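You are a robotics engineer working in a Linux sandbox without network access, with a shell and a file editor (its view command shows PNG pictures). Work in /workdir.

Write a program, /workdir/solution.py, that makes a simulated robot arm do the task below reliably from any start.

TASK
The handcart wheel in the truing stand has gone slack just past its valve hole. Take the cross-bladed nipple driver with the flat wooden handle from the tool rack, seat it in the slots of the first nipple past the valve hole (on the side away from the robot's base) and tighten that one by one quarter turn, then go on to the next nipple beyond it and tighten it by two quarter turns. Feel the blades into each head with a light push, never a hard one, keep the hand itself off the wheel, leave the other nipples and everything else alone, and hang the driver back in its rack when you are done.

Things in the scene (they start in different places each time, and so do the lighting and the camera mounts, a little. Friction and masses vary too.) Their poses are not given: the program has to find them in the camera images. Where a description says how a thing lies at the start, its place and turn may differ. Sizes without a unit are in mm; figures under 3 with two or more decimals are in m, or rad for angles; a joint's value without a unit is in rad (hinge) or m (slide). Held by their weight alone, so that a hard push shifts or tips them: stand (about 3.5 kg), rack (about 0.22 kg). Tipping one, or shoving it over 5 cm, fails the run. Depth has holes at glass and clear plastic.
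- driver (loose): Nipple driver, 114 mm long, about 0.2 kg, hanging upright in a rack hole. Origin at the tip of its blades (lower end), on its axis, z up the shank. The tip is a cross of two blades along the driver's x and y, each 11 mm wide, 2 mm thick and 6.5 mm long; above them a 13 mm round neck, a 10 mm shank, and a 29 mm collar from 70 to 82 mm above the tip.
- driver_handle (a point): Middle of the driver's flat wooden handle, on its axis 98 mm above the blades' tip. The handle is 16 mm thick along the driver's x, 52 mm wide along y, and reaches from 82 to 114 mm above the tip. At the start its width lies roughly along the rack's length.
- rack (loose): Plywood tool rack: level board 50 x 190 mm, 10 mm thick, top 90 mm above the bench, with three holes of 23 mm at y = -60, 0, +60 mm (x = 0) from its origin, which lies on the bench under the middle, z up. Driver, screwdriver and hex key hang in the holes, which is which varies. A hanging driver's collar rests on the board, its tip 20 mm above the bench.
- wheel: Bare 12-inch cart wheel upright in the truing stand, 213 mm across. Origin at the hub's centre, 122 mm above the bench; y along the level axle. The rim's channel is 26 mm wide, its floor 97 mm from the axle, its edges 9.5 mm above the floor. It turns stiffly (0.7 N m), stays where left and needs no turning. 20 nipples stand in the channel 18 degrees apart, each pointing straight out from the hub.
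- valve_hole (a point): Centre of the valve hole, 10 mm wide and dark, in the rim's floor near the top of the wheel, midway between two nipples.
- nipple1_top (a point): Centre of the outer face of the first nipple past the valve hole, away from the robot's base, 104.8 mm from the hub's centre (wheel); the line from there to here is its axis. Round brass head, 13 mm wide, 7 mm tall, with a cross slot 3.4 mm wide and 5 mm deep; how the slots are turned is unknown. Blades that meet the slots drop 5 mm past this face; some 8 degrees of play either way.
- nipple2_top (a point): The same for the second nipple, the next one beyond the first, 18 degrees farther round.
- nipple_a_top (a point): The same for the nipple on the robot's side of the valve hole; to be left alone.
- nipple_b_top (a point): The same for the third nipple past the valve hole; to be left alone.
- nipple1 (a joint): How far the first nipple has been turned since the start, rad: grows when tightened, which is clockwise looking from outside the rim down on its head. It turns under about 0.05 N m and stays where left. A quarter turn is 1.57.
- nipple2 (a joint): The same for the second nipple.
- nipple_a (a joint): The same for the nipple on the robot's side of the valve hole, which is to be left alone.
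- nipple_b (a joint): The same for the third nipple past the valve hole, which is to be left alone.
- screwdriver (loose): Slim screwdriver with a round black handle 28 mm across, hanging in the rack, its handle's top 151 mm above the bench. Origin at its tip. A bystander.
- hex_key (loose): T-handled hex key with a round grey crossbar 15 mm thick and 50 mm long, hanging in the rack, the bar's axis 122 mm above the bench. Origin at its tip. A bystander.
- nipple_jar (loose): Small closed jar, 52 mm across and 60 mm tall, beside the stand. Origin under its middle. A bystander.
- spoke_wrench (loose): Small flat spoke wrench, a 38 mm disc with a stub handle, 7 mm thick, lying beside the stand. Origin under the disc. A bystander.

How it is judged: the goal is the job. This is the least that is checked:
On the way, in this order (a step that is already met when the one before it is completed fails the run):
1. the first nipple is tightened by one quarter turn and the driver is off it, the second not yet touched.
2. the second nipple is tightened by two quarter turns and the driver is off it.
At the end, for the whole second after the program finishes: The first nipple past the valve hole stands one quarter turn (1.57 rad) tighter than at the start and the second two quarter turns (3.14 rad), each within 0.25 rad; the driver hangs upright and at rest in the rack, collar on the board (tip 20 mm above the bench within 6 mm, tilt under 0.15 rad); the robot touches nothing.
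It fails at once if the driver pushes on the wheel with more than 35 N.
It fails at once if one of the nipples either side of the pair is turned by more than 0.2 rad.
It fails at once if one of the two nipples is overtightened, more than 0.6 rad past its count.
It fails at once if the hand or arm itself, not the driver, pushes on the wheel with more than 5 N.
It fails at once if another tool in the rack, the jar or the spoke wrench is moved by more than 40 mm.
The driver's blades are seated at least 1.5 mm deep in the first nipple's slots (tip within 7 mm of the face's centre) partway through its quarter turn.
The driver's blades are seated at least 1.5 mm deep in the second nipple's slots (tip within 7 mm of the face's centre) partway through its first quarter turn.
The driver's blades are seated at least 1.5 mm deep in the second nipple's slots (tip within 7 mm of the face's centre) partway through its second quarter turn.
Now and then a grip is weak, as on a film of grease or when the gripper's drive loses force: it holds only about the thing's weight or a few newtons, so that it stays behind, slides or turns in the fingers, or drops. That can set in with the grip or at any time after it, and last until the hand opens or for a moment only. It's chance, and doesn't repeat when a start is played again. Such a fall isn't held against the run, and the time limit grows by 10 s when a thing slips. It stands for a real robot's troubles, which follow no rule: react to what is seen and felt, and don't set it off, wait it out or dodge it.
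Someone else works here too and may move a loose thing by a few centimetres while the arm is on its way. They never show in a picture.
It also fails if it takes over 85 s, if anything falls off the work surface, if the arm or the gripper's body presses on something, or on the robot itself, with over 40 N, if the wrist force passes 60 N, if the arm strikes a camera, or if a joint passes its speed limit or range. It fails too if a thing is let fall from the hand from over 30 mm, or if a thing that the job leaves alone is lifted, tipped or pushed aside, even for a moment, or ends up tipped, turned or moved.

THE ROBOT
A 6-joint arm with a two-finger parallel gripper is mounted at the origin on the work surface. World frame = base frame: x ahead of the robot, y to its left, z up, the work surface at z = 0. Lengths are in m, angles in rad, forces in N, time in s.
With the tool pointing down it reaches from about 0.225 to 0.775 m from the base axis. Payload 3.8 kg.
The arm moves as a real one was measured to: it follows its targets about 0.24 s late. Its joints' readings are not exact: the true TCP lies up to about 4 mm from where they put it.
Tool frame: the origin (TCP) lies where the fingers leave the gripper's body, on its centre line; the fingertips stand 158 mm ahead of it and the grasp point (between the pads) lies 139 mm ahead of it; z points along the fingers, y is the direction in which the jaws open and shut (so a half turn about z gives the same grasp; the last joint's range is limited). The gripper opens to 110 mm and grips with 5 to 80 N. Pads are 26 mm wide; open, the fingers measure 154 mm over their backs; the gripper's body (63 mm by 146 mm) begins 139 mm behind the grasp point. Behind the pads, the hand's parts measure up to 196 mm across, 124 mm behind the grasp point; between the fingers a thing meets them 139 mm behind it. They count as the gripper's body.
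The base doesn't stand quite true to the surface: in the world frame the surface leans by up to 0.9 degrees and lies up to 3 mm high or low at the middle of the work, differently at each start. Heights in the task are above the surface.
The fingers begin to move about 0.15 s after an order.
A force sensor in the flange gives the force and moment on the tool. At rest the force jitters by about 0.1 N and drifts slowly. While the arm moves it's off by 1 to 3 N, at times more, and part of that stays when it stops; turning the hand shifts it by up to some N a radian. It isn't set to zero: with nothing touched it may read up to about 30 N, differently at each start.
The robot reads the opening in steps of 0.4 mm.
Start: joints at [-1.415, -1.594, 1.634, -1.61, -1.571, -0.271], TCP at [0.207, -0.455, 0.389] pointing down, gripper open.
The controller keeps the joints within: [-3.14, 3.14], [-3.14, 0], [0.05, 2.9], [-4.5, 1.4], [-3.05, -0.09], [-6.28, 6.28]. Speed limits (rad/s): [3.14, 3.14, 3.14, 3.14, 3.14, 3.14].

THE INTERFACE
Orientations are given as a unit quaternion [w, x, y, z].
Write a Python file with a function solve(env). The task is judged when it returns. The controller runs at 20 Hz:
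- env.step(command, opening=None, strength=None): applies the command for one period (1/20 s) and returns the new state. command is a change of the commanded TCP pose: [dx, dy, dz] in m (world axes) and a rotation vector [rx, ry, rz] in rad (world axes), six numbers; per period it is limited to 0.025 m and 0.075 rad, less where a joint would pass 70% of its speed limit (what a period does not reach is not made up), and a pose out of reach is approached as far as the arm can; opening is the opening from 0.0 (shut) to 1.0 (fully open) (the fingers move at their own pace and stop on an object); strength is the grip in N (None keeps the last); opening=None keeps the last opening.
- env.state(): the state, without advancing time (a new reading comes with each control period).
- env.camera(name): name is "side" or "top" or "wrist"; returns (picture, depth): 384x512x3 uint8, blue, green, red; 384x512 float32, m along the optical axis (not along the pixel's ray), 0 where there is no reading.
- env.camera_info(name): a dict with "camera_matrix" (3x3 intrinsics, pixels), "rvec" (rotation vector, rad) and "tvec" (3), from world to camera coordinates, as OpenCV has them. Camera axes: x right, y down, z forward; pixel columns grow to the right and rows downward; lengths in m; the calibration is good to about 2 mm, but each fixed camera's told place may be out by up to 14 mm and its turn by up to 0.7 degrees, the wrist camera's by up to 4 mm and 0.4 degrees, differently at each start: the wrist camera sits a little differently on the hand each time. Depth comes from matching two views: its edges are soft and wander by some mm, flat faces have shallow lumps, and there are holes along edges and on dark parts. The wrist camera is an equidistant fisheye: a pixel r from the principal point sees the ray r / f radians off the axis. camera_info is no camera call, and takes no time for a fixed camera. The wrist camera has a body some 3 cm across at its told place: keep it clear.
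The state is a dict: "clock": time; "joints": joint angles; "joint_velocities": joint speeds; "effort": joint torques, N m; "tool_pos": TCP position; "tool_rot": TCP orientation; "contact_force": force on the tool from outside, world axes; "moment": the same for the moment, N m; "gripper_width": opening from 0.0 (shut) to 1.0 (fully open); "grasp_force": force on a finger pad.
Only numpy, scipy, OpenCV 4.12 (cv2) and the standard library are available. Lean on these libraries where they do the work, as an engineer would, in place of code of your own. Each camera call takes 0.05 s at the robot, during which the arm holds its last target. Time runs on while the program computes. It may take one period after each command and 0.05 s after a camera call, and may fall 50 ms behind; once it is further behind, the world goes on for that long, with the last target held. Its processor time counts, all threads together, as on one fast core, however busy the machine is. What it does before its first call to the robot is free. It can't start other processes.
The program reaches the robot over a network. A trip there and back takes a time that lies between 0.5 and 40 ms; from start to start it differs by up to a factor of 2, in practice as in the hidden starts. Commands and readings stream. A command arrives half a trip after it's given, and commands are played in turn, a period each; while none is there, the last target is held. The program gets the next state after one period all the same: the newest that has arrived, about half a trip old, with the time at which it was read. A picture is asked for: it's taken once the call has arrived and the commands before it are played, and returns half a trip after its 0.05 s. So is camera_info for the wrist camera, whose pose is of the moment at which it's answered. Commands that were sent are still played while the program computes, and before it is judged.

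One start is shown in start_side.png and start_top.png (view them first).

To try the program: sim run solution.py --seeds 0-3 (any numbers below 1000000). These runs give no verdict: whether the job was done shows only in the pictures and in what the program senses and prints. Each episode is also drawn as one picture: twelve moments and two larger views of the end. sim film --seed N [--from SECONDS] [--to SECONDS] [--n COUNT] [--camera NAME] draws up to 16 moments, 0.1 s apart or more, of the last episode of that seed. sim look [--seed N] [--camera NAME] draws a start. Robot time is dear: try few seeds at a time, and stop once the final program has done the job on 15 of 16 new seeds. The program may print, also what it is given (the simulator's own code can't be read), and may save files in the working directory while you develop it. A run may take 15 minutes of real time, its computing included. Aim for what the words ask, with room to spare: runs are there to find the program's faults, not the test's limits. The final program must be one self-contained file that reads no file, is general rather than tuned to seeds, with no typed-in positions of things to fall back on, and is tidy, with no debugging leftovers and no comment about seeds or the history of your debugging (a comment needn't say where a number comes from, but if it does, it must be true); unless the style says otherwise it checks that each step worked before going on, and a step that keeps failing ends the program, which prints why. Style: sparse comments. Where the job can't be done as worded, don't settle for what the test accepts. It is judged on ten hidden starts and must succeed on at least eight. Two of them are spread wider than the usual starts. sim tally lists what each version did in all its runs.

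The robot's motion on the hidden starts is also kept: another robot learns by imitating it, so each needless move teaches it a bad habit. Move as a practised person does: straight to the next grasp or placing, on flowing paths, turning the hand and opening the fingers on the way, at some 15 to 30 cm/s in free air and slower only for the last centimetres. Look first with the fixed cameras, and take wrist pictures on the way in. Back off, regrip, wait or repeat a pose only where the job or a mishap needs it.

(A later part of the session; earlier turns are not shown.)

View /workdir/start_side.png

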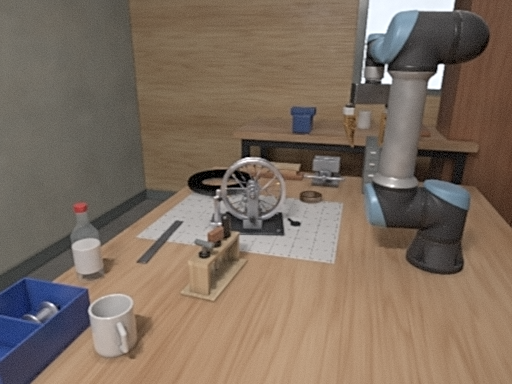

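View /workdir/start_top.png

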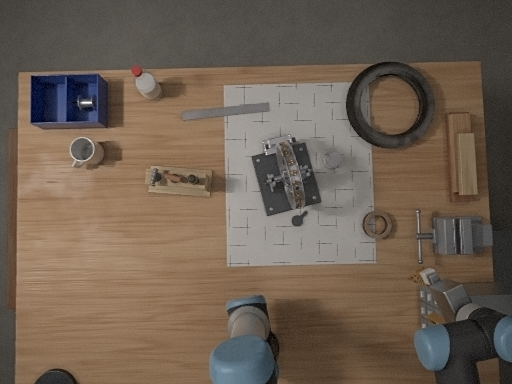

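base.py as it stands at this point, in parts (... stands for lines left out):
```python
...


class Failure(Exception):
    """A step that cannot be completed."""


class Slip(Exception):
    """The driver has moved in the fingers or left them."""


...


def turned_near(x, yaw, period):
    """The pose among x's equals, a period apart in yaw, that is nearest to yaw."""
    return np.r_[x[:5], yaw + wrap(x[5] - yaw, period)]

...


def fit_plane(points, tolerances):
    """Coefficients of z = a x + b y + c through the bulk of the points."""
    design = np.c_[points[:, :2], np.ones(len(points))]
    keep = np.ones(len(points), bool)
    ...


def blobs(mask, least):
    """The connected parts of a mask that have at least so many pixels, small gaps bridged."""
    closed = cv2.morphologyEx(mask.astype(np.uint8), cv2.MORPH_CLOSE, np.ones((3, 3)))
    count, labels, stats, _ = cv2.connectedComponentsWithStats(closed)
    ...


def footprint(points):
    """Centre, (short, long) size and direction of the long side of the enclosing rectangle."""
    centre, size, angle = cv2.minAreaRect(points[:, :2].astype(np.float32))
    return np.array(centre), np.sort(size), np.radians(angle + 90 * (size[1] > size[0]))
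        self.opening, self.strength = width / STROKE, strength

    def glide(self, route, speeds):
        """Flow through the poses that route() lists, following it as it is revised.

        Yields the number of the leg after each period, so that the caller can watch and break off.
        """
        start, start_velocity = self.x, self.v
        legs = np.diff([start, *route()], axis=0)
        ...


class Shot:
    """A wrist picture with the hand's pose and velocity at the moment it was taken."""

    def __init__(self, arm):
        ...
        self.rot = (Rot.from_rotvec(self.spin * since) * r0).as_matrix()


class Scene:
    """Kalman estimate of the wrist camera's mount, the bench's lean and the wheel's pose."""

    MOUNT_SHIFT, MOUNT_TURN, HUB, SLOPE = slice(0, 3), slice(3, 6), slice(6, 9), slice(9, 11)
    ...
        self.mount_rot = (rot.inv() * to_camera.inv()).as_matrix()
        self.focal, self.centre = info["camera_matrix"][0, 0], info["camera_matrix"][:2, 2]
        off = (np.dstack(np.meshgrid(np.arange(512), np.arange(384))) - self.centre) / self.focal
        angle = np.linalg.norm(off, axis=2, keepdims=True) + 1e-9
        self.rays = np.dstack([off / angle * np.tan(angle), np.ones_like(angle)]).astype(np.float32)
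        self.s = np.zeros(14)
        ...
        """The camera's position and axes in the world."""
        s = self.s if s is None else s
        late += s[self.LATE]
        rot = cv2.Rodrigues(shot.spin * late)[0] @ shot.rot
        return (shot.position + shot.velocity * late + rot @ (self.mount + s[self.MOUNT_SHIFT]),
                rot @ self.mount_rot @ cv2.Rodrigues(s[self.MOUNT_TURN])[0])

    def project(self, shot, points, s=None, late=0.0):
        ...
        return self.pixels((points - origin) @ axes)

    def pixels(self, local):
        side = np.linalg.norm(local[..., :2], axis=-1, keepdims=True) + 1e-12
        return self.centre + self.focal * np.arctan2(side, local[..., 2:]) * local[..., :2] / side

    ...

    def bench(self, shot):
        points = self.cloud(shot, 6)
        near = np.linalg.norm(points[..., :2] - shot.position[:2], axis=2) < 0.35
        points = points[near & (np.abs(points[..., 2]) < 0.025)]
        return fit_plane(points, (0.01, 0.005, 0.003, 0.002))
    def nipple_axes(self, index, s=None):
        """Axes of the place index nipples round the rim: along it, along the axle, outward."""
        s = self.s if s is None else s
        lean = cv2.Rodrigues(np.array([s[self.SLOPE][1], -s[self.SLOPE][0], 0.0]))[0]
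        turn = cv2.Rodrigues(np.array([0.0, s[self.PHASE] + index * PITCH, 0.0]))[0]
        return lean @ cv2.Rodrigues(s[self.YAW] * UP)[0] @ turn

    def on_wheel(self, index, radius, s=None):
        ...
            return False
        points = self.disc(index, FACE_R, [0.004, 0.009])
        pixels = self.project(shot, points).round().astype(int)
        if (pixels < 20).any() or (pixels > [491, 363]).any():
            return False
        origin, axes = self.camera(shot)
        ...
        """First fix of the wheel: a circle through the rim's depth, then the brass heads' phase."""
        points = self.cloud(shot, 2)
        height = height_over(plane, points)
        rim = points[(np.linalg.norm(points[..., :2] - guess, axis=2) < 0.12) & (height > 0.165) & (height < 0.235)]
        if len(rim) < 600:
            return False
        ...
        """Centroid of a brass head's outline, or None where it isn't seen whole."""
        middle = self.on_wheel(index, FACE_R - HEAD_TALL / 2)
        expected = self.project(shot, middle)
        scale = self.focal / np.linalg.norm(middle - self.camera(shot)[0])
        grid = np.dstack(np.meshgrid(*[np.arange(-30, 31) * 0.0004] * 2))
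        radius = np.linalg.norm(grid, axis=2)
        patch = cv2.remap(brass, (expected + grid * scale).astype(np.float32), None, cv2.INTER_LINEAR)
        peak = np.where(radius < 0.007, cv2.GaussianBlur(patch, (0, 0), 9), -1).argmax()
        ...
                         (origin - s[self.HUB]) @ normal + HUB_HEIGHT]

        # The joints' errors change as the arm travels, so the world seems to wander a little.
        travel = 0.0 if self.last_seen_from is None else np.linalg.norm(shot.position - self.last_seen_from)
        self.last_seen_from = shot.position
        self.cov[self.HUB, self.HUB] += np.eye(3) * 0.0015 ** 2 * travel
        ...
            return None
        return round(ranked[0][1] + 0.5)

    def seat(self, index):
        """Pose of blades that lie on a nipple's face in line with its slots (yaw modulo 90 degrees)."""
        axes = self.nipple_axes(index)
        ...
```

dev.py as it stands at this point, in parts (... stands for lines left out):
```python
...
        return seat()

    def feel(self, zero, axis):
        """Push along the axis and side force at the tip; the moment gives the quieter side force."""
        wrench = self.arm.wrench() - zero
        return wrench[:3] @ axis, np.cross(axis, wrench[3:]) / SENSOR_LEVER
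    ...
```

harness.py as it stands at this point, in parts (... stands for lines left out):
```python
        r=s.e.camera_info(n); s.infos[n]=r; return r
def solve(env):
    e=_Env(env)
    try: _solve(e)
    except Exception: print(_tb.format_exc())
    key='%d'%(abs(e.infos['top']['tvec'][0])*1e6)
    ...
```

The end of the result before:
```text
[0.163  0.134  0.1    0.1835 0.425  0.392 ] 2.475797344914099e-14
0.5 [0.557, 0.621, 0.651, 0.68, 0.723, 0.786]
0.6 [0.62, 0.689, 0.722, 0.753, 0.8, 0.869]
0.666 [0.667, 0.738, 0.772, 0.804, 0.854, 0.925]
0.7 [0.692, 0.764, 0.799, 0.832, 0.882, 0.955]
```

```bash
cd /workdir; cat > solution.py <<'E'
"""Tighten two spoke nipples with the cross-bladed driver, then hang the driver back in its rack.

The hand grips the handle at a slight lean, which lets the wrist camera see the driver's tip beside
the nipples. The slots' angles are read from the pictures; the last millimetres are felt.
"""
from collections import defaultdict, deque

import cv2
import numpy as np
from scipy.interpolate import CubicHermiteSpline, PchipInterpolator
from scipy.optimize import least_squares
from scipy.spatial.transform import Rotation as Rot

cv2.setNumThreads(1)

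DT = 0.05
UP = np.array([0.0, 0.0, 1.0])
FLIP = Rot.from_euler("x", np.pi)
QUARTER = np.pi / 2

# The robot.
SHOULDER, SIDE_STEP, UPPER_ARM, FOREARM, WRIST_STEP, WRIST_TO_TCP = 0.163, 0.134, 0.425, 0.392, 0.1, 0.1835
MAX_STRETCH = 0.8
FINGERTIP, STROKE, SENSOR_TO_TIP = 0.158, 0.110, 0.39

# The things; heights on the driver are from its tip.
BLADE_LENGTH, NECK_TOP, NECK_R, SHANK_R = 0.0065, 0.02, 0.0062, 0.005
HANDLE_MIDDLE, HANDLE_TALL, HANDLE_WIDTH, HANDLE_THICK, HANDLE_ROUND = 0.098, 0.032, 0.052, 0.016, 0.004
HANG_HEIGHT, BOARD_HEIGHT, BOARD_SIZE = 0.020, 0.090, (0.050, 0.190)
HUB_HEIGHT, FLOOR_R, FACE_R, PITCH = 0.122, 0.097, 0.1048, np.radians(18)
HEAD_R, HEAD_TALL, PLAY = 0.0065, 0.007, np.radians(6)

# The way of working.
GRIP_AT, GRIP_LEAN, GRIP_FORCE, OPEN = 0.090, np.radians(-13), 80, 0.050
OVER_WHEEL, OVER_TOOLS, OVER_BOARD = 0.26, 0.15, 0.085
TRIES = 4


class Failure(Exception):
    """A step that cannot be completed."""


class Slip(Exception):
    """The driver has moved in the fingers or left them."""


def wrap(angle, period=2 * np.pi):
    return (angle + period / 2) % period - period / 2


def norm(v):
    return np.linalg.norm(v, axis=-1)


def unit(v):
    return v / norm(v)[..., None]


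def heading(angle):
    return np.array([np.cos(angle), np.sin(angle), 0.0])


def matrix(rotvec):
    return cv2.Rodrigues(np.array(rotvec, float))[0]


def pose(point, axis, yaw):
    """A pose as six numbers: position, lean of the upward axis (a level rotation vector), yaw about it."""
    side = np.array([-axis[1], axis[0]])
    return np.r_[point, side * np.arctan2(norm(side), axis[2]) / max(norm(side), 1e-12), yaw]


def rotation(x):
    return Rot.from_rotvec([x[3], x[4], 0]) * Rot.from_rotvec([0, 0, x[5]]) * FLIP


def axis_of(x):
    return matrix([x[3], x[4], 0])[:, 2]


def raised(x, distance):
    return np.r_[x[:3] + distance * axis_of(x), x[3:]]


def turned_near(x, yaw, period):
    """The pose among x's equals, a period apart in yaw, that is nearest to yaw."""
    return np.r_[x[:5], yaw + wrap(x[5] - yaw, period)]


def hand_of(state):
    return state["tool_pos"], Rot.from_quat(state["tool_rot"], scalar_first=True)


def posture(position, rot):
    """Shoulder-to-wrist stretch and the joint angles (but for signs and offsets) of a hand pose."""
    x, y, z = rot.as_matrix().T
    wrist = position - WRIST_TO_TCP * z
    base = np.arctan2(wrist[1], wrist[0]) - np.arcsin(min(SIDE_STEP / norm(wrist[:2]), 1))
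    ahead, across = heading(base), heading(base + QUARTER)
    link = unit(np.cross(z, across))
    out, up = (wrist - WRIST_STEP * link) @ ahead, wrist[2] - WRIST_STEP * link[2] - SHOULDER
    stretch = np.hypot(out, up)
    elbow = np.arccos(np.clip((stretch ** 2 - UPPER_ARM ** 2 - FOREARM ** 2) / (2 * UPPER_ARM * FOREARM), -1, 1))
    lift = np.arctan2(up, out) + elbow / 2
    pitch = np.arctan2(link[2], link @ ahead) - lift + elbow
    return stretch, np.array([base, lift, elbow, pitch, np.arccos(z @ across), np.arctan2(link @ y, link @ x)])


def fit_plane(points, tolerances):
    """Coefficients of z = a x + b y + c through the bulk of the points."""
    design = np.c_[points[:, :2], np.ones(len(points))]
    keep = np.ones(len(points), bool)
    for tolerance in tolerances:
        plane = np.linalg.lstsq(design[keep], points[keep, 2], rcond=None)[0]
        keep = np.abs(design @ plane - points[:, 2]) < tolerance
    return plane


def normal_of(plane):
    return unit(np.array([-plane[0], -plane[1], 1.0]))


def height_over(plane, points):
    return points[..., 2] - points[..., 0] * plane[0] - points[..., 1] * plane[1] - plane[2]


def blobs(mask, least):
    """The connected parts of a mask that have at least so many pixels, small gaps bridged."""
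    closed = cv2.morphologyEx(mask.astype(np.uint8), cv2.MORPH_CLOSE, np.ones((3, 3)))
    count, labels, stats, _ = cv2.connectedComponentsWithStats(closed)
    return [(labels == i) & mask for i in range(1, count) if stats[i, cv2.CC_STAT_AREA] >= least]


def footprint(points):
    """Centre, (short, long) size and direction of the long side of the enclosing rectangle."""
    centre, size, angle = cv2.minAreaRect(points[:, :2].astype(np.float32))
    return np.array(centre), np.sort(size), np.radians(angle + 90 * (size[1] > size[0]))


def top_view(env):
    """The top camera's picture, its world points and their heights over the bench (NaN off the work area)."""
    (image, depth), info = env.camera("top"), env.camera_info("top")
    pixels = np.dstack([*np.meshgrid(np.arange(512), np.arange(384)), np.ones_like(depth)])
    local = pixels @ np.linalg.inv(info["camera_matrix"]).T * np.where(depth > 0, depth, np.nan)[..., None]
    points = (local - info["tvec"]) @ matrix(info["rvec"])
    reach = norm(points[..., :2])
    near = (points[..., 0] > 0.1) & (reach > 0.22) & (reach < 0.92)
    plane = fit_plane(points[near & (np.abs(points[..., 2]) < 0.05)][::9], (0.02, 0.01, 0.006))
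    return image, points, np.where(near, height_over(plane, points), np.nan)


def survey(env):
    """Rough (centre, direction) of the wheel, its direction away from the base, and of the rack."""
    _, points, height = top_view(env)

    def find(name, mask, size):
        prints = [footprint(points[blob]) for blob in blobs(mask, 200)]
        centre, found, angle = min(prints, key=lambda p: np.abs(p[1] - size).sum(), default=(0, np.inf, 0))
        if np.abs(found - np.array(size)).sum() > 0.07:
            raise Failure(f"the top camera shows no {name}")
        return centre, angle

    wheel, angle = find("wheel", (height > 0.17) & (height < 0.25), (0.035, 0.175))
    rack = find("rack", (norm(points[..., :2] - wheel) > 0.115) & (height > 0.07) & (height < 0.16), BOARD_SIZE)
    outward = np.arctan2(wheel[1], wheel[0])
    return (wheel, outward + wrap(angle - outward, np.pi)), rack


class Arm:
    """Drives a work frame fixed to the hand: at the fingertips, or at the tip of the driver held."""

    def __init__(self, env):
        self.env = env
        self.state = env.state()
        self.history = deque([self.state], maxlen=6)
        self.target = hand_of(self.state)
        self.opening = self.strength = self.guard = None
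        self.v = np.zeros(6)
        self.x = np.r_[np.zeros(5), self.state["joints"][0] - self.state["joints"][5] + np.pi]
        self.set_frame(FINGERTIP * UP, Rot.identity())

    def set_frame(self, offset, turn):
        self.offset, self.turn = offset, turn
        self.x = self.pose_of(*self.target)

    def pose_of(self, position, rot):
        frame = rot * self.turn
        x = pose(position + rot.apply(self.offset), frame.apply(-UP), 0.0)
        x[5] = (Rot.from_rotvec([x[3], x[4], 0]).inv() * frame * FLIP).as_rotvec()[2]
        return turned_near(x, self.x[5], 2 * np.pi)

    def hand_at(self, x):
        rot = rotation(x) * self.turn.inv()
        return x[:3] - rot.apply(self.offset), rot

    @property
    def actual(self):
        return self.pose_of(*hand_of(self.state))

    @property
    def width(self):
        return self.state["gripper_width"] * STROKE

    def wrench(self, count=1):
        return np.mean([np.r_[s["contact_force"], s["moment"]] for s in list(self.history)[-count:]], 0)

    def within_reach(self, x):
        """The pose, leaned back towards the base about its point as far as the arm's length demands."""
        back = np.r_[0, 0, 0, unit(np.array([x[1], -x[0]])), 0]
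        for _ in range(4):
            excess = posture(*self.hand_at(x))[0] - MAX_STRETCH
            if excess < 2e-4:
                break
            x = x + back * excess / 0.37
        return x

    def note(self, state):
        if state["clock"] > self.state["clock"]:
            self.history.append(state)
        self.state = state

    def step(self, x=None):
        """One period towards x, within the controller's limits so that it cuts nothing off."""
        change = np.zeros(6) if x is None else self.within_reach(x) - self.x
        joints = wrap(posture(*self.hand_at(self.x + change))[1] - posture(*self.target)[1])
        shift = self.hand_at(self.x + change)[0] - self.target[0]
        change /= max(1, norm(shift) / 0.023, norm(change[3:]) / 0.07, np.abs(joints).max() / 0.09)
        self.x, self.v = self.x + change, change / DT
        position, rot = self.hand_at(self.x)
        command = np.r_[position - self.target[0], (rot * self.target[1].inv()).as_rotvec()]
        self.target = position, rot
        self.note(self.env.step(command, self.opening, self.strength))
        if self.guard:
            self.guard()

    def hold(self, seconds):
        for _ in range(round(seconds / DT)):
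            self.step()

    def grip(self, width, strength=None):
        self.opening, self.strength = width / STROKE, strength

    def glide(self, route, speeds):
        """Flow through the poses that route() lists, following it as it is revised.

        Yields the number of the leg after each period, so that the caller can watch and break off.
        """
        start, start_velocity = self.x, self.v
        knots = np.array([start, *route()])
        legs = np.diff(knots, axis=0)
        spans = np.maximum(np.maximum(norm(legs[:, :3]) / speeds, norm(legs[:, 3:]) / 0.9), 0.2)
        spans[0] += 0.2 * (norm(start_velocity[:3]) < 0.03)
        times = np.r_[0, np.cumsum(spans)]

        def spline():
            slopes = PchipInterpolator(times, knots)(times, 1)
            slopes[0], slopes[-1] = start_velocity, 0.0
            return CubicHermiteSpline(times, knots, slopes)

        path, t, lag, clock = spline(), 0.0, np.zeros(6), self.state["clock"]
        while t < times[-1]:
            t = min(t + DT + min(self.state["clock"] - clock, DT), times[-1])
            self.step(path(t) + lag)
            self.v, clock, sent = path(t, 1), self.state["clock"], self.x
            yield int(np.searchsorted(times[1:-1], t))
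            revised = np.array([start, *route()])
            if not np.array_equal(revised, knots):
                lag, knots = lag + path(t), revised
                path = spline()
                lag -= path(t)
            lag = 0.7 * (lag + self.x - sent)
        goal, creep = self.within_reach(knots[-1]), np.repeat([0.003, 0.04], 3)
        for _ in range(40):
            if np.abs(goal - self.x).max() < 2e-4:
                break
            self.step(self.x + np.clip(goal - self.x, -creep, creep))
        self.v = np.zeros(6)

    def go(self, poses, speeds):
        for _ in self.glide(lambda: poses, speeds):
            pass

    def settle(self, tolerance):
        for _ in range(30):
            gap = self.actual - self.x
            if norm(gap[:3]) < tolerance and norm(gap[3:]) < 10 * tolerance:
                return
            self.step()
        raise Failure("the arm does not reach its target")


class Shot:
    """A wrist picture with the hand's pose and velocity at the moment it was taken."""

    def __init__(self, arm):
        self.image, self.depth = arm.env.camera("wrist")
        arm.note(arm.env.state())
        clocks = np.array([s["clock"] for s in arm.history])
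        moment = clocks[-1] - DT
        i = np.clip(np.searchsorted(clocks, moment), 1, len(clocks) - 1)
        (p0, r0), (p1, r1) = hand_of(arm.history[i - 1]), hand_of(arm.history[i])
        span, since = clocks[i] - clocks[i - 1], moment - clocks[i - 1]
        self.velocity, self.spin = (p1 - p0) / span, (r1 * r0.inv()).as_rotvec() / span
        self.position = p0 + self.velocity * since
        self.rot = matrix(self.spin * since) @ r0.as_matrix()
        self.hidden = np.empty((0, 2))


E
python3 - <<'E'
s=open('/workdir/base.py').read()
s=s[s.index("class Scene:"):s.index("    def seat(self")]
s=s.replace("cv2.Rodrigues(shot.spin * late)[0]","matrix(shot.spin * late)").replace("cv2.Rodrigues(s[self.MOUNT_TURN])[0]","matrix(s[self.MOUNT_TURN])")
s=s.replace("cv2.Rodrigues(np.array([s[self.SLOPE][1], -s[self.SLOPE][0], 0.0]))[0]","matrix([s[self.SLOPE][1], -s[self.SLOPE][0], 0])")
s=s.replace("""        turn = cv2.Rodrigues(np.array([0.0, s[self.PHASE] + index * PITCH, 0.0]))[0]
        return lean @ cv2.Rodrigues(s[self.YAW] * UP)[0] @ turn""","""        return lean @ matrix(s[self.YAW] * UP) @ matrix([0, s[self.PHASE] + index * PITCH, 0])""")
s=s.replace("np.linalg.norm(points[..., :2] - shot.position[:2], axis=2)","norm(points[..., :2] - shot.position[:2])").replace("np.linalg.norm(points[..., :2] - guess, axis=2)","norm(points[..., :2] - guess)").replace("np.linalg.norm(grid, axis=2)","norm(grid)").replace("np.linalg.norm(middle","norm(middle").replace("np.linalg.norm(shot.position - self","norm(shot.position - self")
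s=s.replace("np.linalg.norm(off, axis=2, keepdims=True)","norm(off)[..., None]").replace("np.linalg.norm(local[..., :2], axis=-1, keepdims=True)","norm(local[..., :2])[..., None]")
s=s.replace("if (pixels < 20).any() or (pixels > [491, 363]).any():","if (pixels < 20).any() or (pixels > [491, 363]).any() or (norm(shot.hidden - pixels.mean((0, 1))) < 17).any():")
s=s.replace("the wrist camera's mount, the bench's lean and the wheel's pose","the wrist camera's mount and timing, the bench's lean and the wheel's pose")
s+='''    def slot_angle(self, index):
        """Angle of a nipple's slots, anticlockwise from along the rim, modulo a quarter turn."""
        return np.angle(np.sum(self.slot_votes[index])) / 4

    def seat(self, index, slot_angle):
        """Pose of blades that lie on a nipple's face, in line with slots at that angle."""
        axes = self.nipple_axes(index)
        x = pose(self.on_wheel(index, FACE_R), axes[:, 2], 0.0)
        level = matrix([-x[3], -x[4], 0]) @ axes @ heading(slot_angle)
        x[5] = np.arctan2(level[1], level[0])
        return x

    def find_handle(self, shot, near):
        """Pose of the driver hanging near a place, from its handle's top face, or None."""
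        plane, points = self.bench(shot), self.cloud(shot)
        top = HANDLE_MIDDLE + HANDLE_TALL / 2
        _, green, red = cv2.split(cv2.GaussianBlur(shot.image, (0, 0), 1).astype(np.float32))
        wooden = red - green > 0.07 * (red + green + 20)
        for blob in blobs(wooden & (np.abs(height_over(plane, points) - HANG_HEIGHT - top) < 0.004), 150):
            face = points[blob][:, :2].astype(float)
            centre, length = face.mean(0), np.linalg.eigh(np.cov(face.T))[1][:, 1]
            misfit = np.abs(footprint(face)[1] - [HANDLE_THICK - 0.002, HANDLE_WIDTH - 0.002]).sum()
            if misfit < 0.009 and norm(centre - near[:2]) < 0.16:
                # Seen aslant, the rounded face loses its far end.
                centre += 0.01 * length * (length @ unit(np.r_[centre, HANG_HEIGHT + top] - self.camera(shot)[0])[:2])
                tip = np.r_[centre, plane @ [*centre, 1] + HANG_HEIGHT + top] - top * normal_of(plane)
                return pose(tip, normal_of(plane), np.arctan2(length[1], length[0]))
        return None

    def find_hole(self, shot, near):
        """Where the driver's tip hangs in the empty hole of the rack near a place, or None."""
        plane = self.bench(shot)
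        steps = np.dstack(np.meshgrid(*[np.arange(-85, 86)] * 2))
        places = steps * 0.001 + near[:2]
        board = np.dstack([places, places @ plane[:2] + plane[2] + BOARD_HEIGHT])
        pixels = self.project(shot, board).astype(np.float32)
        height = cv2.remap(height_over(plane, self.cloud(shot)), pixels, None, cv2.INTER_NEAREST) - BOARD_HEIGHT
        level, through = np.abs(height) < 0.004, ~(height > -0.004)
        radius = norm(steps[65:106, 65:106])
        ring, disc = (radius > 15) & (radius < 20), radius < 9
        match = (cv2.filter2D(level.astype(np.float32), -1, ring / ring.sum())
                 * cv2.filter2D(through.astype(np.float32), -1, disc / disc.sum()))
        if match.max() < 0.75:
            return None
        hole = through & (norm(steps - steps.reshape(-1, 2)[match.argmax()]) < 15)
        return board[hole].mean(0) - (BOARD_HEIGHT - HANG_HEIGHT) * normal_of(plane)


class Hold:
    """How the driver sits in the fingers, in the hand's frame as the told camera mount has it.

    A seating is the middle of the handle (x, y, z) and the driver's swing about the hand's y.
    """

    WINDOW = np.s_[110:300, 245:325]
    SHIFTS = np.dstack(np.meshgrid(*[np.arange(-14, 15) * 0.25] * 2)).reshape(-1, 2)

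    def __init__(self, scene, seating):
        self.scene, self.seating = scene, seating
        self.fits, self.outline, self.score = [], None, np.zeros(len(self.SHIFTS))

    @staticmethod
    def tip(seating):
        return seating[:3] + HANDLE_MIDDLE * matrix([0, seating[3], 0])[:, 2]

    @staticmethod
    def gaps(points, seating):
        """Distances of points from the driver's surface, and whether it is the shank's."""
        x, y, z = ((points - seating[:3]) @ matrix([0, seating[3], 0])).T
        corner = np.c_[np.abs(x) - HANDLE_WIDTH / 2, np.abs(z) - HANDLE_TALL / 2] + HANDLE_ROUND
        handle = norm(corner.clip(0)) + corner.max(1).clip(None, 0) - HANDLE_ROUND
        shank = np.hypot(x, y) - np.where(z > HANDLE_MIDDLE - NECK_TOP, NECK_R, SHANK_R)
        on_shank = (z > 0.035) & (z < HANDLE_MIDDLE - 0.008)
        return np.where(on_shank, shank, handle), on_shank

    def between_fingers(self, shot):
        depth = shot.depth[self.WINDOW]
        points = (self.scene.rays[self.WINDOW] * depth[..., None])[depth > 0] @ self.scene.mount_rot.T + self.scene.mount
        return points[(np.abs(points[:, 1] - self.seating[1]) < 0.0045) & (points[:, 2] > 0.06) & (points[:, 2] < 0.27)]

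    def fit(self, points, start, reach):
        """Fit to the points within reach of a seating; returns it with its counts on handle and shank."""
        points, seating = points[np.abs(self.gaps(points, start)[0]) < reach], start.copy()
        if len(points) < 50:
            return seating, 0, 0
        for scale in (reach / 2, 0.001):
            seating[[0, 2, 3]] = least_squares(lambda v: self.gaps(points, np.insert(v, 1, start[1]))[0], seating[[0, 2, 3]],
                                               loss="cauchy", f_scale=scale, x_scale=[1, 1, 20], max_nfev=7).x
        gaps, on_shank = self.gaps(points, seating)
        close = np.abs(gaps) < 0.001
        return seating, (close & ~on_shank).sum(), (close & on_shank).sum()

    def pixels(self, points):
        return self.scene.pixels((points - self.scene.mount) @ self.scene.mount_rot)

    def watch(self, shot):
        """Take in a picture; False if the driver no longer sits as it did."""
        seating, on_handle, on_shank = self.fit(self.between_fingers(shot), self.seating, 0.006)
        self.dbg = seating, on_handle, on_shank
        moved = np.abs(seating - self.seating) > ([0.0018, 1, 0.0012, 0.035] if len(self.fits) > 1 else [0.004, 1, 0.003, 0.08])
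        if on_handle < 200 or moved.any():
            return False
        if on_shank > 40:
            if len(self.fits) < 12:
                self.fits.append(seating)
                self.seating = np.median(self.fits, 0)
            self.trace(shot)
        shot.hidden = self.pixels(np.linspace(self.tip(self.seating), self.seating[:3], 12))
        return True

    def trace(self, shot):
        """Add the picture's evidence of where the neck's outline lies, if the background is far."""
        if self.outline is None:
            tip, up = self.tip(self.seating), -matrix([0, self.seating[3], 0])[:, 2]
            side = unit(np.cross(up, self.scene.mount - tip))
            arc = [np.cos(a) * np.cross(side, up) + sign * np.sin(a) * side
                   for sign in (-1, 1) for a in np.radians(np.arange(20, 90, 7))]
            outward = np.array(arc + [side, -side] * 5)
            heights = np.r_[[BLADE_LENGTH] * len(arc), np.linspace(0.008, 0.016, 10)]
            edge = tip + np.outer(heights, up) + NECK_R * outward
            self.outline = tip, self.pixels(edge), unit(self.pixels(edge + 0.001 * outward) - self.pixels(edge))
        tip, edge, normals = self.outline
        u, v = (edge + 7 * normals).round().astype(int).T
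        behind = shot.depth[v, u]
        if np.median(np.where(behind > 0, behind, 1)) > norm(tip - self.scene.mount) + 0.05:
            grey = cv2.cvtColor(shot.image, cv2.COLOR_BGR2GRAY).astype(np.float32)
            inner, outer = (cv2.remap(grey, (self.SHIFTS[:, None] + edge + d * normals).astype(np.float32), None, cv2.INTER_CUBIC)
                            for d in (-0.8, 0.8))
            self.score += (outer - inner).mean(1).clip(0) ** 2

    def frame(self):
        """The driver's tip and turn in the true frame of the hand."""
        scene, tip = self.scene, self.tip(self.seating)
        if self.score.max() > 20 ** 2:
            off = (self.pixels(self.outline[0]) + self.SHIFTS[self.score.argmax()] - scene.centre) / scene.focal
            ray = scene.mount_rot @ np.r_[unit(off) * np.sin(norm(off)), np.cos(norm(off))]
            tip = scene.mount + ray * norm(tip - scene.mount)
        fix = scene.mount_rot @ matrix(scene.s[scene.MOUNT_TURN]) @ scene.mount_rot.T
        swing = self.seating[3] + Rot.from_matrix(fix).as_rotvec()[1]
        return scene.mount + scene.s[scene.MOUNT_SHIFT] + fix @ (tip - scene.mount), Rot.from_rotvec([0, swing, 0])

    def refind(self, shot):
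        """A new Hold for a driver that has shifted, or None if it is not between the fingers."""
        points = self.between_fingers(shot)[::2]
        starts = [self.seating + [0, 0, z, swing] for z in (-0.012, 0, 0.012) for swing in (-0.25, 0, 0.25)]
        starts.sort(key=lambda s: np.minimum(np.abs(self.gaps(points, s)[0]), 0.008).sum())
        seating, on_handle, _ = max((self.fit(points, s, 0.012) for s in starts[:2]), key=lambda f: f[1] + f[2])
        return Hold(self.scene, seating) if on_handle > 70 else None


'''
open('/workdir/solution.py','a').write(s)
E
cat > job.py <<'E'
class Job:
    def __init__(self, env):
        self.arm = Arm(env)
        self.wheel_guess, (centre, angle) = survey(env)
        self.scene = Scene(self.arm)
        # Of the two equal grasps, the one that leaves the last joint most room to tighten.
        self.hook = turned_near(pose(np.r_[centre, HANG_HEIGHT], UP, angle), 1.5 * np.pi, np.pi)
        self.hold = None
        self.first = None
        self.slots_at_start, self.turned, self.in_doubt = {}, defaultdict(float), set()

    def camera_near(self, point, distance):
        position, rot = hand_of(self.arm.state)
        return norm((position + rot.apply(self.scene.mount))[:2] - point[:2]) < distance

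    def over_wheel(self, yaw):
        """A pose that puts the camera over the top of the wheel."""
        centre, angle = self.wheel_guess
        x = pose(np.r_[centre, OVER_WHEEL + 0.01] - 0.015 * heading(angle), UP, yaw)
        position, rot = self.arm.hand_at(x)
        x[:2] += x[:2] - (position + rot.apply(self.scene.mount))[:2]
        return x

    def feel(self, zero, axis):
        """Push along the axis and side force at the tip; the moment gives the quieter side force."""
        wrench = self.arm.wrench() - zero
        return wrench[:3] @ axis, np.cross(axis, wrench[3:]) / SENSOR_TO_TIP

    def look(self):
        """A wrist picture, which also checks the hold on the driver and updates the work frame."""
        shot = Shot(self.arm)
        if not self.hold.watch(shot):
            raise Slip("the driver has moved in the fingers")
        if self.camera_near(self.wheel_guess[0], 0.2):
            self.scene.watch_wheel(shot)
        self.arm.set_frame(*self.hold.frame())
        return shot

    def spot_driver(self):
        """Update the hanging driver's pose; returns how far it jumped, or None if it isn't seen."""
        found = self.scene.find_handle(Shot(self.arm), self.hook)
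        if found is None:
            return None
        found = turned_near(found, self.hook[5], np.pi)
        jump = norm(found[:2] - self.hook[:2])
        self.hook = found if jump > 0.003 else 0.6 * self.hook + 0.4 * found
        return jump

    def wheel_is_read(self):
        self.first = self.scene.first_nipple()
        return self.first is not None and all(len(self.scene.slot_votes[self.first + i]) > 1 for i in (0, 1))

    def read_wheel(self):
        """Head for the rack by way of the wheel, reading valve hole and slots in passing."""
        arm, wheel = self.arm, self.wheel_guess[0]
        before, after = norm(wheel - arm.x[:2]), norm(self.hook[:2] - wheel)
        over = self.over_wheel(arm.x[5] + (self.hook[5] - arm.x[5]) * before / (before + after))
        passed = False
        for k, leg in enumerate(arm.glide(lambda: [over, raised(self.hook, GRIP_AT + 0.09)], [0.23, 0.2])):
            if self.camera_near(wheel, 0.13):
                passed = True
                if k % 2 == 0:
                    self.scene.watch_wheel(Shot(arm), self.wheel_guess)
            elif passed and leg == 1:
                break
        for shift in (0.0, -0.04, 0.04, None):
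            if self.wheel_is_read():
                return
            if shift is None:
                raise Failure("the valve hole and the slots cannot be made out")
            arm.go([over + np.r_[shift * heading(self.wheel_guess[1]), 0, 0, 0]], 0.15)
            for _ in range(3):
                arm.hold(0.15)
                self.scene.watch_wheel(Shot(arm), self.wheel_guess)

    def reach_for_driver(self):
        """Bring the open fingers round the handle, tracking it on the way; False if it isn't there."""
        arm = self.arm
        stages = [(0.085, 0.22), (0.04, 0.14), (0.0, 0.075)]
        if norm(arm.x[:2] - self.hook[:2]) < 0.006:
            stages = stages[-1:]
        seen, last = False, len(stages) - 1
        for k, leg in enumerate(arm.glide(lambda: [raised(self.hook, GRIP_AT + h) for h, _ in stages], [v for _, v in stages])):
            if k % 3 == 0 and self.camera_near(self.hook, 0.2):
                jump = self.spot_driver()
                seen |= jump is not None
                if leg > 0 and (not seen or (jump or 0) > (0.008 if leg == last else 0.02)):
                    return False
        arm.settle(0.0015)
        return self.spot_driver() is not None and norm(raised(self.hook, GRIP_AT)[:3] - arm.x[:3]) < 0.003

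    def pick(self):
        arm, scene = self.arm, self.scene
        for _ in range(TRIES):
            arm.grip(OPEN)
            if self.reach_for_driver():
                arm.grip(0, GRIP_FORCE)
                widths = []
                while len(widths) < 25 and not (len(widths) > 5 and widths[-3] - widths[-1] < 0.0005):
                    arm.step()
                    widths.append(arm.width)
                position, rot = hand_of(arm.state)
                middle = rot.inv().apply(raised(self.hook, HANDLE_MIDDLE)[:3] - position) - scene.s[scene.MOUNT_SHIFT]
                self.hold = Hold(scene, np.r_[middle[0], -scene.s[1], middle[2], GRIP_LEAN])
                if abs(arm.width - HANDLE_THICK) < 0.004 and self.hold.watch(Shot(arm)):
                    arm.set_frame(*self.hold.frame())
                    arm.guard = self.check_fingers
                    self.closed_width = arm.width
                    return
                arm.grip(OPEN)
                arm.hold(0.4)
            elif arm.x[2] < HANG_HEIGHT + GRIP_AT + 0.05:
                arm.go([np.r_[arm.x[:2], HANG_HEIGHT + GRIP_AT + 0.07, arm.x[3:]]], 0.15)
        raise Failure("the driver cannot be taken from the rack")

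    def check_fingers(self):
        if abs(self.arm.width - self.closed_width) > 0.004:
            raise Slip("the fingers have lost the handle")

    def seat(self, index):
        slots = self.slots_at_start.get(index, self.scene.slot_angle(index)) - self.turned[index]
        return self.scene.seat(index, slots)

    def plan_stroke(self, index, angle):
        """Yaw to start from and angle to turn in one go, sparing the arm's reach and needless turning."""
        arm, seat, options = self.arm, self.seat(index), []
        base = np.arctan2(seat[1], seat[0]) - 0.25
        for stroke in {angle, angle - QUARTER if angle > 1.3 * QUARTER else angle}:
            for yaw in turned_near(seat, arm.x[5], QUARTER)[5] + QUARTER * np.arange(-2, 3):
                sweep = np.linspace(yaw, yaw - stroke - PLAY, 5)
                if np.abs(base + np.pi - sweep).max() < 5.7:
                    excess = max(posture(*arm.hand_at(np.r_[seat[:5], y]))[0] for y in sweep) - MAX_STRETCH
                    options.append((abs(yaw - arm.x[5]) + 3 * (stroke < angle) + 150 * max(excess + 0.004, 0), yaw, stroke))
        return min(options)[1:]

    def way_out(self):
        """Poses and speeds that lift the tip clear of the rack or the nipple it is at."""
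        x = self.arm.x
        if norm(x[:2] - self.hook[:2]) < 0.03 and x[2] < self.hook[2] + OVER_TOOLS:
            above = [np.r_[x[:2] + (h + self.hook[2] - x[2]) * axis_of(self.hook)[:2], self.hook[2] + h, x[3:]]
                     for h in (OVER_BOARD, OVER_TOOLS) if self.hook[2] + h > x[2] + 0.01]
            return above, [0.16, 0.25][:len(above)]
        clearance = norm(x[:3] - self.scene.s[self.scene.HUB]) - FACE_R
        if clearance < 0.008:
            return [raised(x, 0.013 - clearance) + [0, 0, 0, 0, 0, PLAY / 2]], [0.06]
        return [], []

    def beside_wheel(self, near, far):
        """A pose above the wheel's height on the way between a nipple and a far place."""
        via = 0.72 * near + 0.28 * far
        via[:3] = *(near[:2] + min(0.08, 0.4 * norm(far[:2] - near[:2])) * unit(far[:2] - near[:2])), OVER_WHEEL
        return via

    def approach(self, index, yaw, height=0.004):
        """Bring the blades just over a nipple, in line with its slots."""
        arm = self.arm

        def seat():
            return turned_near(self.seat(index), yaw, QUARTER)

        lead, speeds = self.way_out()
        start = lead[-1] if lead else arm.x
        if norm(start[:2] - seat()[:2]) > 0.1:
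            lead, speeds, above = lead + [self.beside_wheel(seat(), start)], speeds + [0.28, 0.17, 0.06], 0.022
        else:
            speeds, above = speeds + [0.09, 0.04], 0.008
        for k, _ in enumerate(arm.glide(lambda: [*lead, raised(seat(), height + above), raised(seat(), height)], speeds)):
            if k % 4 == 3:
                self.look()
        arm.settle(0.0012)
        self.look()
        return seat()

    def insert(self, seat):
        """Feel the blades into the slots; returns the depth of the bottom, or None if they won't go."""
        arm = self.arm
        axis, across = axis_of(seat), rotation(seat).as_matrix()[:, :2]
        zero = arm.wrench(2)
        shift, swept, face, deepest = np.zeros(3), 0.0, None, -1.0
        for k in range(170):
            push, side = self.feel(zero, axis)
            depth = (seat[:3] - arm.actual[:3]) @ axis
            if depth > 0.003 and push > 2.5:
                return depth - push / 10000
            if depth > 0.0075 or norm(side) > 5 or push > 15:
                break
            if face is None and push > 2:
                face = depth
            if face is not None and depth < face + 0.0007 and push > 1.5:
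                swept += 0.00022
            elif depth > -0.001:
                shift += 0.00008 * side
            angle = np.sqrt(4 * np.pi * swept / 0.0009)
            spiral = across @ heading(angle)[:2] * 0.0009 * angle / (2 * np.pi)
            if norm(spiral) > 0.0024:
                break
            if face is not None and depth > max(face, deepest) + 0.002:
                deepest = depth
                self.look()
            lead = np.clip(((4.5 if face is not None and depth < face + 0.0007 else 7) - push) / 4500, -0.002, 0.0016)
            arm.step(np.r_[seat[:3] + shift + spiral - (depth + lead) * axis, seat[3:]])
        return None

    def is_seated(self, index):
        """Whether the tip, as the camera last saw it, is down in the middle of a nipple."""
        along, across, out = (self.arm.actual[:3] - self.scene.on_wheel(index, FACE_R)) @ self.scene.nipple_axes(index)
        return np.hypot(along, across) < 0.003 and -0.0075 < out < -0.002

    def turn(self, index, seat, depth, stroke):
        """Take up the play and tighten by stroke, more slowly where the elbow has to swing fast."""
        arm = self.arm
        start = np.r_[arm.actual[:3], seat[3:]]
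        start = raised(start, (seat[:3] - start[:3]) @ axis_of(seat) - depth + 0.0007)
        angles = np.linspace(0, stroke + PLAY, 17)
        elbow = [posture(*arm.hand_at(arm.within_reach(start - [0, 0, 0, 0, 0, a])))[1][2] for a in angles]
        spans = np.maximum(angles[1] / 1.15, np.abs(np.diff(elbow)) / 0.45)
        spans[[0, -1]] += 0.12
        times = np.r_[0, np.cumsum(spans)]
        before, zero = self.turned[index], arm.wrench(1)
        try:
            for t in np.arange(DT, times[-1] + DT, DT):
                arm.step(start - [0, 0, 0, 0, 0, np.interp(t, times, angles)])
            for _ in range(20):
                if arm.actual[5] - arm.x[5] < 0.025:
                    break
                arm.step()
            self.look()
            if not self.is_seated(index):
                raise Slip("the blades have left the slots")
        except Slip:
            self.in_doubt.add(index)
            self.scene.slot_votes[index].clear()
            raise
        finally:
            self.turned[index] = before + max(start[5] - arm.actual[5] - PLAY, 0)
        self.turned[index] = before + stroke

    def reread(self, index):
        """After a broken-off turn, see from the slots how far the nipple did go."""
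        self.approach(index, self.plan_stroke(index, QUARTER)[0], 0.05)
        self.look()
        if not self.scene.slot_votes[index]:
            raise Failure("the slots cannot be made out")
        seen = self.slots_at_start[index] - self.scene.slot_angle(index)
        self.turned[index] += wrap(seen - self.turned[index], QUARTER)
        self.in_doubt.discard(index)

    def tighten(self, index, angle):
        misses = 0
        if index in self.in_doubt:
            self.reread(index)
        while angle - self.turned[index] > 0.12:
            yaw, stroke = self.plan_stroke(index, angle - self.turned[index])
            seat = self.approach(index, yaw)
            self.slots_at_start.setdefault(index, self.scene.slot_angle(index))
            depth = self.insert(seat + [0, 0, 0, 0, 0, (0, 0.06, -0.06, 0)[misses]])
            self.look()
            if depth is not None and self.is_seated(index):
                self.turn(index, seat, depth, stroke)
                continue
            misses += 1
            if misses == TRIES:
                raise Failure("the blades will not go into the slots")

    def track(self):
        """A wrist picture on the way to the rack, where a shifted driver is followed rather than given up."""
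        shot = Shot(self.arm)
        if not self.hold.watch(shot):
            self.hold = self.hold.refind(shot)
            if self.hold is None:
                raise Slip("the driver is gone from the fingers")
        self.arm.set_frame(*self.hold.frame())
        return shot

    def carry_to_rack(self):
        arm = self.arm
        self.hook = turned_near(self.hook, np.clip(arm.x[5], -0.8, 7), np.pi)
        lead, speeds = self.way_out()
        start = lead[-1] if lead else arm.x
        if norm(start[:2] - self.wheel_guess[0]) < 0.1:
            lead, speeds = lead + [self.beside_wheel(start, self.hook)], speeds + [0.18]
        for k, _ in enumerate(arm.glide(lambda: [*lead, raised(self.hook, OVER_TOOLS), raised(self.hook, 0.078)], speeds + [0.27, 0.12])):
            if k % 3 == 2:
                shot = self.track()
                hole = self.scene.find_hole(shot, self.hook) if self.camera_near(self.hook, 0.22) else None
                if hole is not None:
                    self.hook[:3] = hole
        arm.settle(0.004)

    def lower_into_hole(self):
        """Lower the driver until its collar rests on the board; False if it catches on the way."""
        arm, axis = self.arm, axis_of(self.hook)
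        zero = arm.wrench(2)
        for _ in range(120):
            push, height = self.feel(zero, axis)[0], (arm.actual[:3] - self.hook[:3]) @ axis
            if push > (2.5 if height < 0.006 or height > 0.064 else 5) or height < -0.004:
                arm.step(raised(self.hook, height))
                return height < 0.006
            lead = 0.005 if height > 0.067 else np.clip(0.55 * height, 0.002, 0.022)
            arm.step(raised(self.hook, max(height - lead, (arm.x[:3] - self.hook[:3]) @ axis - 0.006)))
        return False

    def hang(self):
        arm = self.arm
        for _ in range(TRIES):
            if norm(arm.x[:2] - self.hook[:2]) > 0.008 or arm.x[2] > self.hook[2] + 0.07:
                self.carry_to_rack()
            if self.lower_into_hole():
                return self.let_go()
            arm.go([raised(arm.x, self.hook[2] + 0.13 - arm.x[2])], 0.12)
        raise Failure("the driver will not go into its hole")

    def let_go(self):
        arm = self.arm
        arm.guard = self.hold = None
        arm.grip(OPEN)
        for _ in range(20):
            arm.step()
            if arm.width > HANDLE_THICK + 0.012:
                break
        arm.set_frame(np.array([-0.002, 0, FINGERTIP]), Rot.from_rotvec([0, GRIP_LEAN, 0]))

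    def recover(self):
        """Get the driver back into the rack after a slip, for a fresh grip."""
        arm = self.arm
        arm.step(arm.actual)
        self.hold = self.hold.refind(Shot(arm)) if arm.width > 0.01 else None
        if self.hold is not None:
            arm.set_frame(*self.hold.frame())
            return self.hang()
        self.let_go()
        raise Failure("the driver has fallen")

    def run(self):
        arm = self.arm
        arm.set_frame(np.array([-0.002, 0, FINGERTIP]), Rot.from_rotvec([0, GRIP_LEAN, 0]))
        arm.grip(OPEN)
        self.read_wheel()
        for _ in range(TRIES):
            self.pick()
            try:
                self.tighten(self.first, QUARTER)
                self.tighten(self.first + 1, 2 * QUARTER)
                self.hang()
                break
            except Slip as slip:
                print(f"{slip}; taking a fresh grip")
                self.recover()
        else:
            raise Failure("the driver keeps slipping")
        arm.go([raised(arm.x, 0.06)], 0.15)
        if self.spot_driver() is None:
            raise Failure("the driver is not seen hanging in the rack")


def solve(env):
    try:
        Job(env).run()
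    except Failure as failure:
        print(f"stopped: {failure}")
E
cp solution.py head.py
cat > probes.py <<'E'

np.set_printoptions(precision=2,suppress=True,linewidth=200)
DBG=[];J={}
def _say(*a): print('%.2f'%J['job'].arm.state['clock'],*[round(float(x),2) if isinstance(x,(float,np.floating)) else x for x in a])
def _wrap(cls,name,after):
    f=getattr(cls,name)
    def g(self,*a,**k):
        if cls is Job: J['job']=self
        try: r=f(self,*a,**k)
        except (Slip,Failure) as e:
            if cls is Job and name!='run': _say('  !',name,repr(e))
            raise
        after(self,r,*a); return r
    setattr(cls,name,g)
def _tiperr(s,i): return rotation(s.arm.actual).inv().apply(s.arm.actual[:3]-s.scene.on_wheel(i,FACE_R))*1e3
_wrap(Job,'run',lambda s,r:_say('DONE'))
_wrap(Job,'read_wheel',lambda s,r:_say('wheel',s.scene.s[6:9],'first',s.first,'lean2 %.0f'%np.degrees(s.scene.s[12]+(s.first+1)*PITCH),'gaps',[(len(v),round(float(np.median(v)),2)) for k,v in sorted(s.scene.gap_shade.items())],'votes',[len(s.scene.slot_votes[s.first+i]) for i in (0,1)]))
_wrap(Job,'reach_for_driver',lambda s,r:r or _say('reach failed',s.hook))
_wrap(Job,'pick',lambda s,r:(J.__setitem__('hook',s.hook.copy()),_say('pick',s.hook[[0,1,5]],'seating',s.hold.seating*1e3,(s.hold.dbg[0]-s.hold.seating)*1e3,s.hold.dbg[1],'w',s.arm.width*1e3,s.arm.state['grasp_force'])))
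_wrap(Job,'plan_stroke',lambda s,r,i,a:_say('plan',np.array([s.arm.x[5],*r])))
_wrap(Job,'approach',lambda s,r,*a:_say('hover mount',s.scene.s[:3]*1e3,'tip',s.arm.offset*1e3,'shift',s.hold.SHIFTS[s.hold.score.argmax()],np.sqrt(s.hold.score.max()),'mis',np.degrees(norm(s.arm.x[3:5]-r[3:5]))))
_wrap(Job,'insert',lambda s,r,seat:_say('insert',r and r*1e3,'at',rotation(seat).inv().apply(s.arm.actual[:3]-seat[:3])*1e3))
_wrap(Job,'turn',lambda s,r,i,*a:_say('turned err',_tiperr(s,i),'mount',s.scene.s[:3]*1e3))
_wrap(Job,'carry_to_rack',lambda s,r:_say('hole',(s.hook[:3]-J['hook'][:3])*1e3))
_wrap(Job,'lower_into_hole',lambda s,r:_say('lowered',r,(s.arm.actual[:3]-s.hook[:3])*1e3))
_wrap(Job,'recover',lambda s,r:_say('recovered'))
_wrap(Job,'reread',lambda s,r,i:_say('reread',s.turned[i]))
_wrap(Hold,'watch',lambda s,r,shot:(DBG.append((J['job'].arm.state['clock'],*s.dbg)),r or _say('  moved',(s.dbg[0]-s.seating)*1e3,s.dbg[1:],'w',J['job'].arm.width*1e3,J['job'].arm.state['grasp_force'])))
_wrap(Hold,'refind',lambda s,r,shot:_say('  refind',r and r.seating*1e3))
_wrap(Scene,'find_hole',lambda s,r,shot,near:J.setdefault('holes',[]).append(None if r is None else np.round((r-J['hook'][:3])[:2]*1e3,1).tolist()))
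def _verify(env):
    # development only: look at the wheel afterwards and compare the slots' angles
    j=J['job'];sc=j.scene;arm=j.arm;print('holes',J.get('holes'))
    if j.hold is not None or j.first is None: return
    old={i:j.slots_at_start.get(i,sc.slot_angle(i)) for i in range(j.first-1,j.first+3)};sc.slot_votes.clear()
    arm.go([np.r_[arm.x[:2],.27,arm.x[3:]],j.over_wheel(arm.x[5])],.3)
    for _ in range(3): arm.hold(.15);sc.watch_wheel(Shot(arm))
    print('VERIFY slot change deg (a,1,2,b)',[round(float(np.degrees(wrap(old[i]-sc.slot_angle(i),QUARTER))),1) if sc.slot_votes[i] else None for i in old],'counted',{k:round(v,2) for k,v in j.turned.items()})
E
sed -i 's/try: _solve(e)/try: _solve(e); _verify(e)/' harness.py
cat > mk.sh <<'E'
cat head.py job.py > solution.py; cat solution.py probes.py harness.py > dev.py
E
sh mk.sh; sim run dev.py --seeds 0-2
```

```text
seed 0: ran (31.08 s, 0.18 s of it while the program computed)
  peaks (forces smoothed over 0.04 s; joint_speed as a share of its limit): {'wrist_N': 7.5, 'joint_speed': 0.38}
  printed:
    3.05 wheel [ 0.47 -0.09  0.13] first -1 lean2 6 gaps [(2, -0.7), (3, 0.17), (3, 0.18)] votes [3, 3]
    6.19 pick [0.66 0.26 4.58] seating [   1.47   -1.31  150.57 -226.89] [-0.58  0.   -0.38  4.9 ] 655 w 13.35 79.97
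    6.19 plan [4.58 4.58 1.57]
    9.79 hover mount [-0.6   1.68  0.2 ] tip [-22.61  -0.68 245.77] shift [-0.75  0.75] 68.63 mis 0.1
    11.44 insert 4.51 at [0.44 0.17 4.9 ]
    13.56 turned err [ 0.25 -0.18  4.02] mount [-0.73  1.65  0.05]
    13.56 plan [2.9  3.62 3.14]
    15.48 hover mount [-0.69  1.54 -0.13] tip [-22.39  -0.57 245.39] shift [-0.75  0.75] 68.63 mis 0.07
    17.08 insert 4.29 at [-0.01  0.02  4.71]
    20.61 turned err [-0.42 -0.51  3.66] mount [-0.97  1.39  0.19]
    23.76 hole [ 2.61 -1.81 -0.45]
    26.46 lowered True [ 0.12  0.03 -0.06]
    27.43 DONE
    holes [[2.9, 0.0], [2.7, -1.6], [3.1, -0.4], [2.3, -0.5], [2.6, -1.8]]
    VERIFY slot change deg (a,1,2,b) [None, -5.7, -6.6, -0.6] counted {-1: 1.57, 0: 3.14}
    KEY 26109
seed 1: ran (51.66 s, 0.17 s of it while the program computed)
  peaks (forces smoothed over 0.04 s; joint_speed as a share of its limit): {'wrist_N': 11.14, 'joint_speed': 0.4}
  printed:
    2.96 wheel [ 0.6  -0.19  0.12] first 0 lean2 16 gaps [(3, 0.03), (3, -0.67), (3, 0.09)] votes [3, 2]
    6.04 pick [0.48 0.23 4.67] seating [   0.18   -0.85  149.91 -226.89] [-0.61  0.   -1.33  7.84] 629 w 13.35 80.0
    6.04 plan [4.67 5.14 1.57]
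    9.69 hover mount [-0.71 -2.18 -0.1 ] tip [-23.48  -4.   245.37] shift [-3.5 -3.5] 0.0 mis 0.42
    14.82 insert 4.65 at [0.33 2.24 4.95]
    16.94   ! turn Slip('the blades have left the slots')
    the blades have left the slots; taking a fresh grip
    17.06   refind [  -0.32   -0.85  148.51 -210.91]
    20.38 hole [ 4.42  1.95 -1.08]
    22.88 lowered True [0.05 0.01 1.76]
    23.12 recovered
    24.23 pick [0.48 0.23 4.68] seating [  -0.83    3.22  149.96 -226.89] [-0.44  0.   -1.12 12.47] 745 w 13.35 79.98
    24.23 plan [4.68 5.14 1.57]
    27.99 hover mount [ 0.19 -3.28  0.48] tip [-24.04  -0.28 245.13] shift [-0.25  0.5 ] 58.3 mis 0.06
    28.05 reread 1.56
    28.05 plan [5.14 6.36 1.57]
    30.29 hover mount [ 0.14 -2.98 -0.21] tip [-24.2    0.09 244.46] shift [-0.25  0.5 ] 58.3 mis 0.46
    31.74 insert 3.24 at [0.17 0.07 3.64]
    33.87 turned err [-0.5  -0.39  3.  ] mount [-0.31 -3.05 -0.29]
    33.87 plan [4.69 6.36 1.57]
    36.80 hover mount [-0.71 -3.07 -0.16] tip [-25.05   0.07 244.52] shift [-0.25  0.5 ] 58.3 mis 0.68
    38.20 insert 3.16 at [0.01 0.05 3.44]
    40.33 turned err [-0.3   0.    2.92] mount [-0.8  -3.06 -0.18]
    43.70 hole [ 4.18  3.33 -1.08]
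    46.30 lowered True [ 0.08 -0.03  1.39]
    47.27 DONE
    holes [[3.9, -1.0], [3.3, 1.9], [4.5, -0.4], [4.7, -0.2], [5.4, 1.1], [5.7, 1.2], [4.4, 2.0], None, None, [5.0, -0.2], [4.0, 2.6], [4.3, 1.8], [4.7, 0.6], [4.4, 1.9], [4.2, 3.3]]
    VERIFY slot change deg (a,1,2,b) [-1.3, 0.2, -6.2, None] counted {0: np.float64(1.56), 1: 3.14}
    KEY 54053
seed 2: ran (37.92 s, 0.13 s of it while the program computed)
  peaks (forces smoothed over 0.04 s; joint_speed as a share of its limit): {'wrist_N': 8.08, 'joint_speed': 0.43}
  printed:
    3.83 wheel [ 0.45 -0.28  0.12] first -1 lean2 7 gaps [(4, -0.67), (4, 0.22), (1, 0.22)] votes [4, 4]
    8.47 pick [0.52 0.26 4.2 ] seating [  -2.1    -1.66  149.89 -226.89] [-1.36  0.    0.69 20.43] 781 w 13.35 79.94
    8.47 plan [4.2  4.29 1.57]
    12.54 hover mount [-0.84  0.7  -0.48] tip [-26.41  -0.26 245.77] shift [-0.25  0.25] 77.53 mis 0.05
    17.06 insert 6.64 at [1.79 0.13 6.97]
    19.18 turned err [ 0.71 -1.22  6.19] mount [-0.51  0.18 -1.21]
    19.18 plan [2.61 2.85 3.14]
    20.73 hover mount [-0.99  0.14  0.44] tip [-26.41  -0.4  246.7 ] shift [-0.25  0.25] 77.53 mis 0.13
    22.78 insert 6.34 at [ 0.39 -0.    6.89]
    26.31 turned err [-0.94 -1.02  5.73] mount [-1.33 -0.26  0.55]
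    30.05 hole [ 3.97 -0.08 -0.37]
    33.00 lowered True [ 0.15  0.06 -1.93]
    33.91 DONE
    holes [None, None, [4.8, -0.8], [5.4, 1.6], [5.4, 1.3], [4.0, -0.1]]
    VERIFY slot change deg (a,1,2,b) [-3.9, -6.3, -6.5, 0.3] counted {-1: 1.57, 0: 3.14}
    KEY 11735
seed 0 drawn, picture: /workdir/pics/film_21_0.png
seed 1 drawn, picture: /workdir/pics/film_21_1.png
seed 2 drawn, picture: /workdir/pics/film_21_2.png
3 run
```

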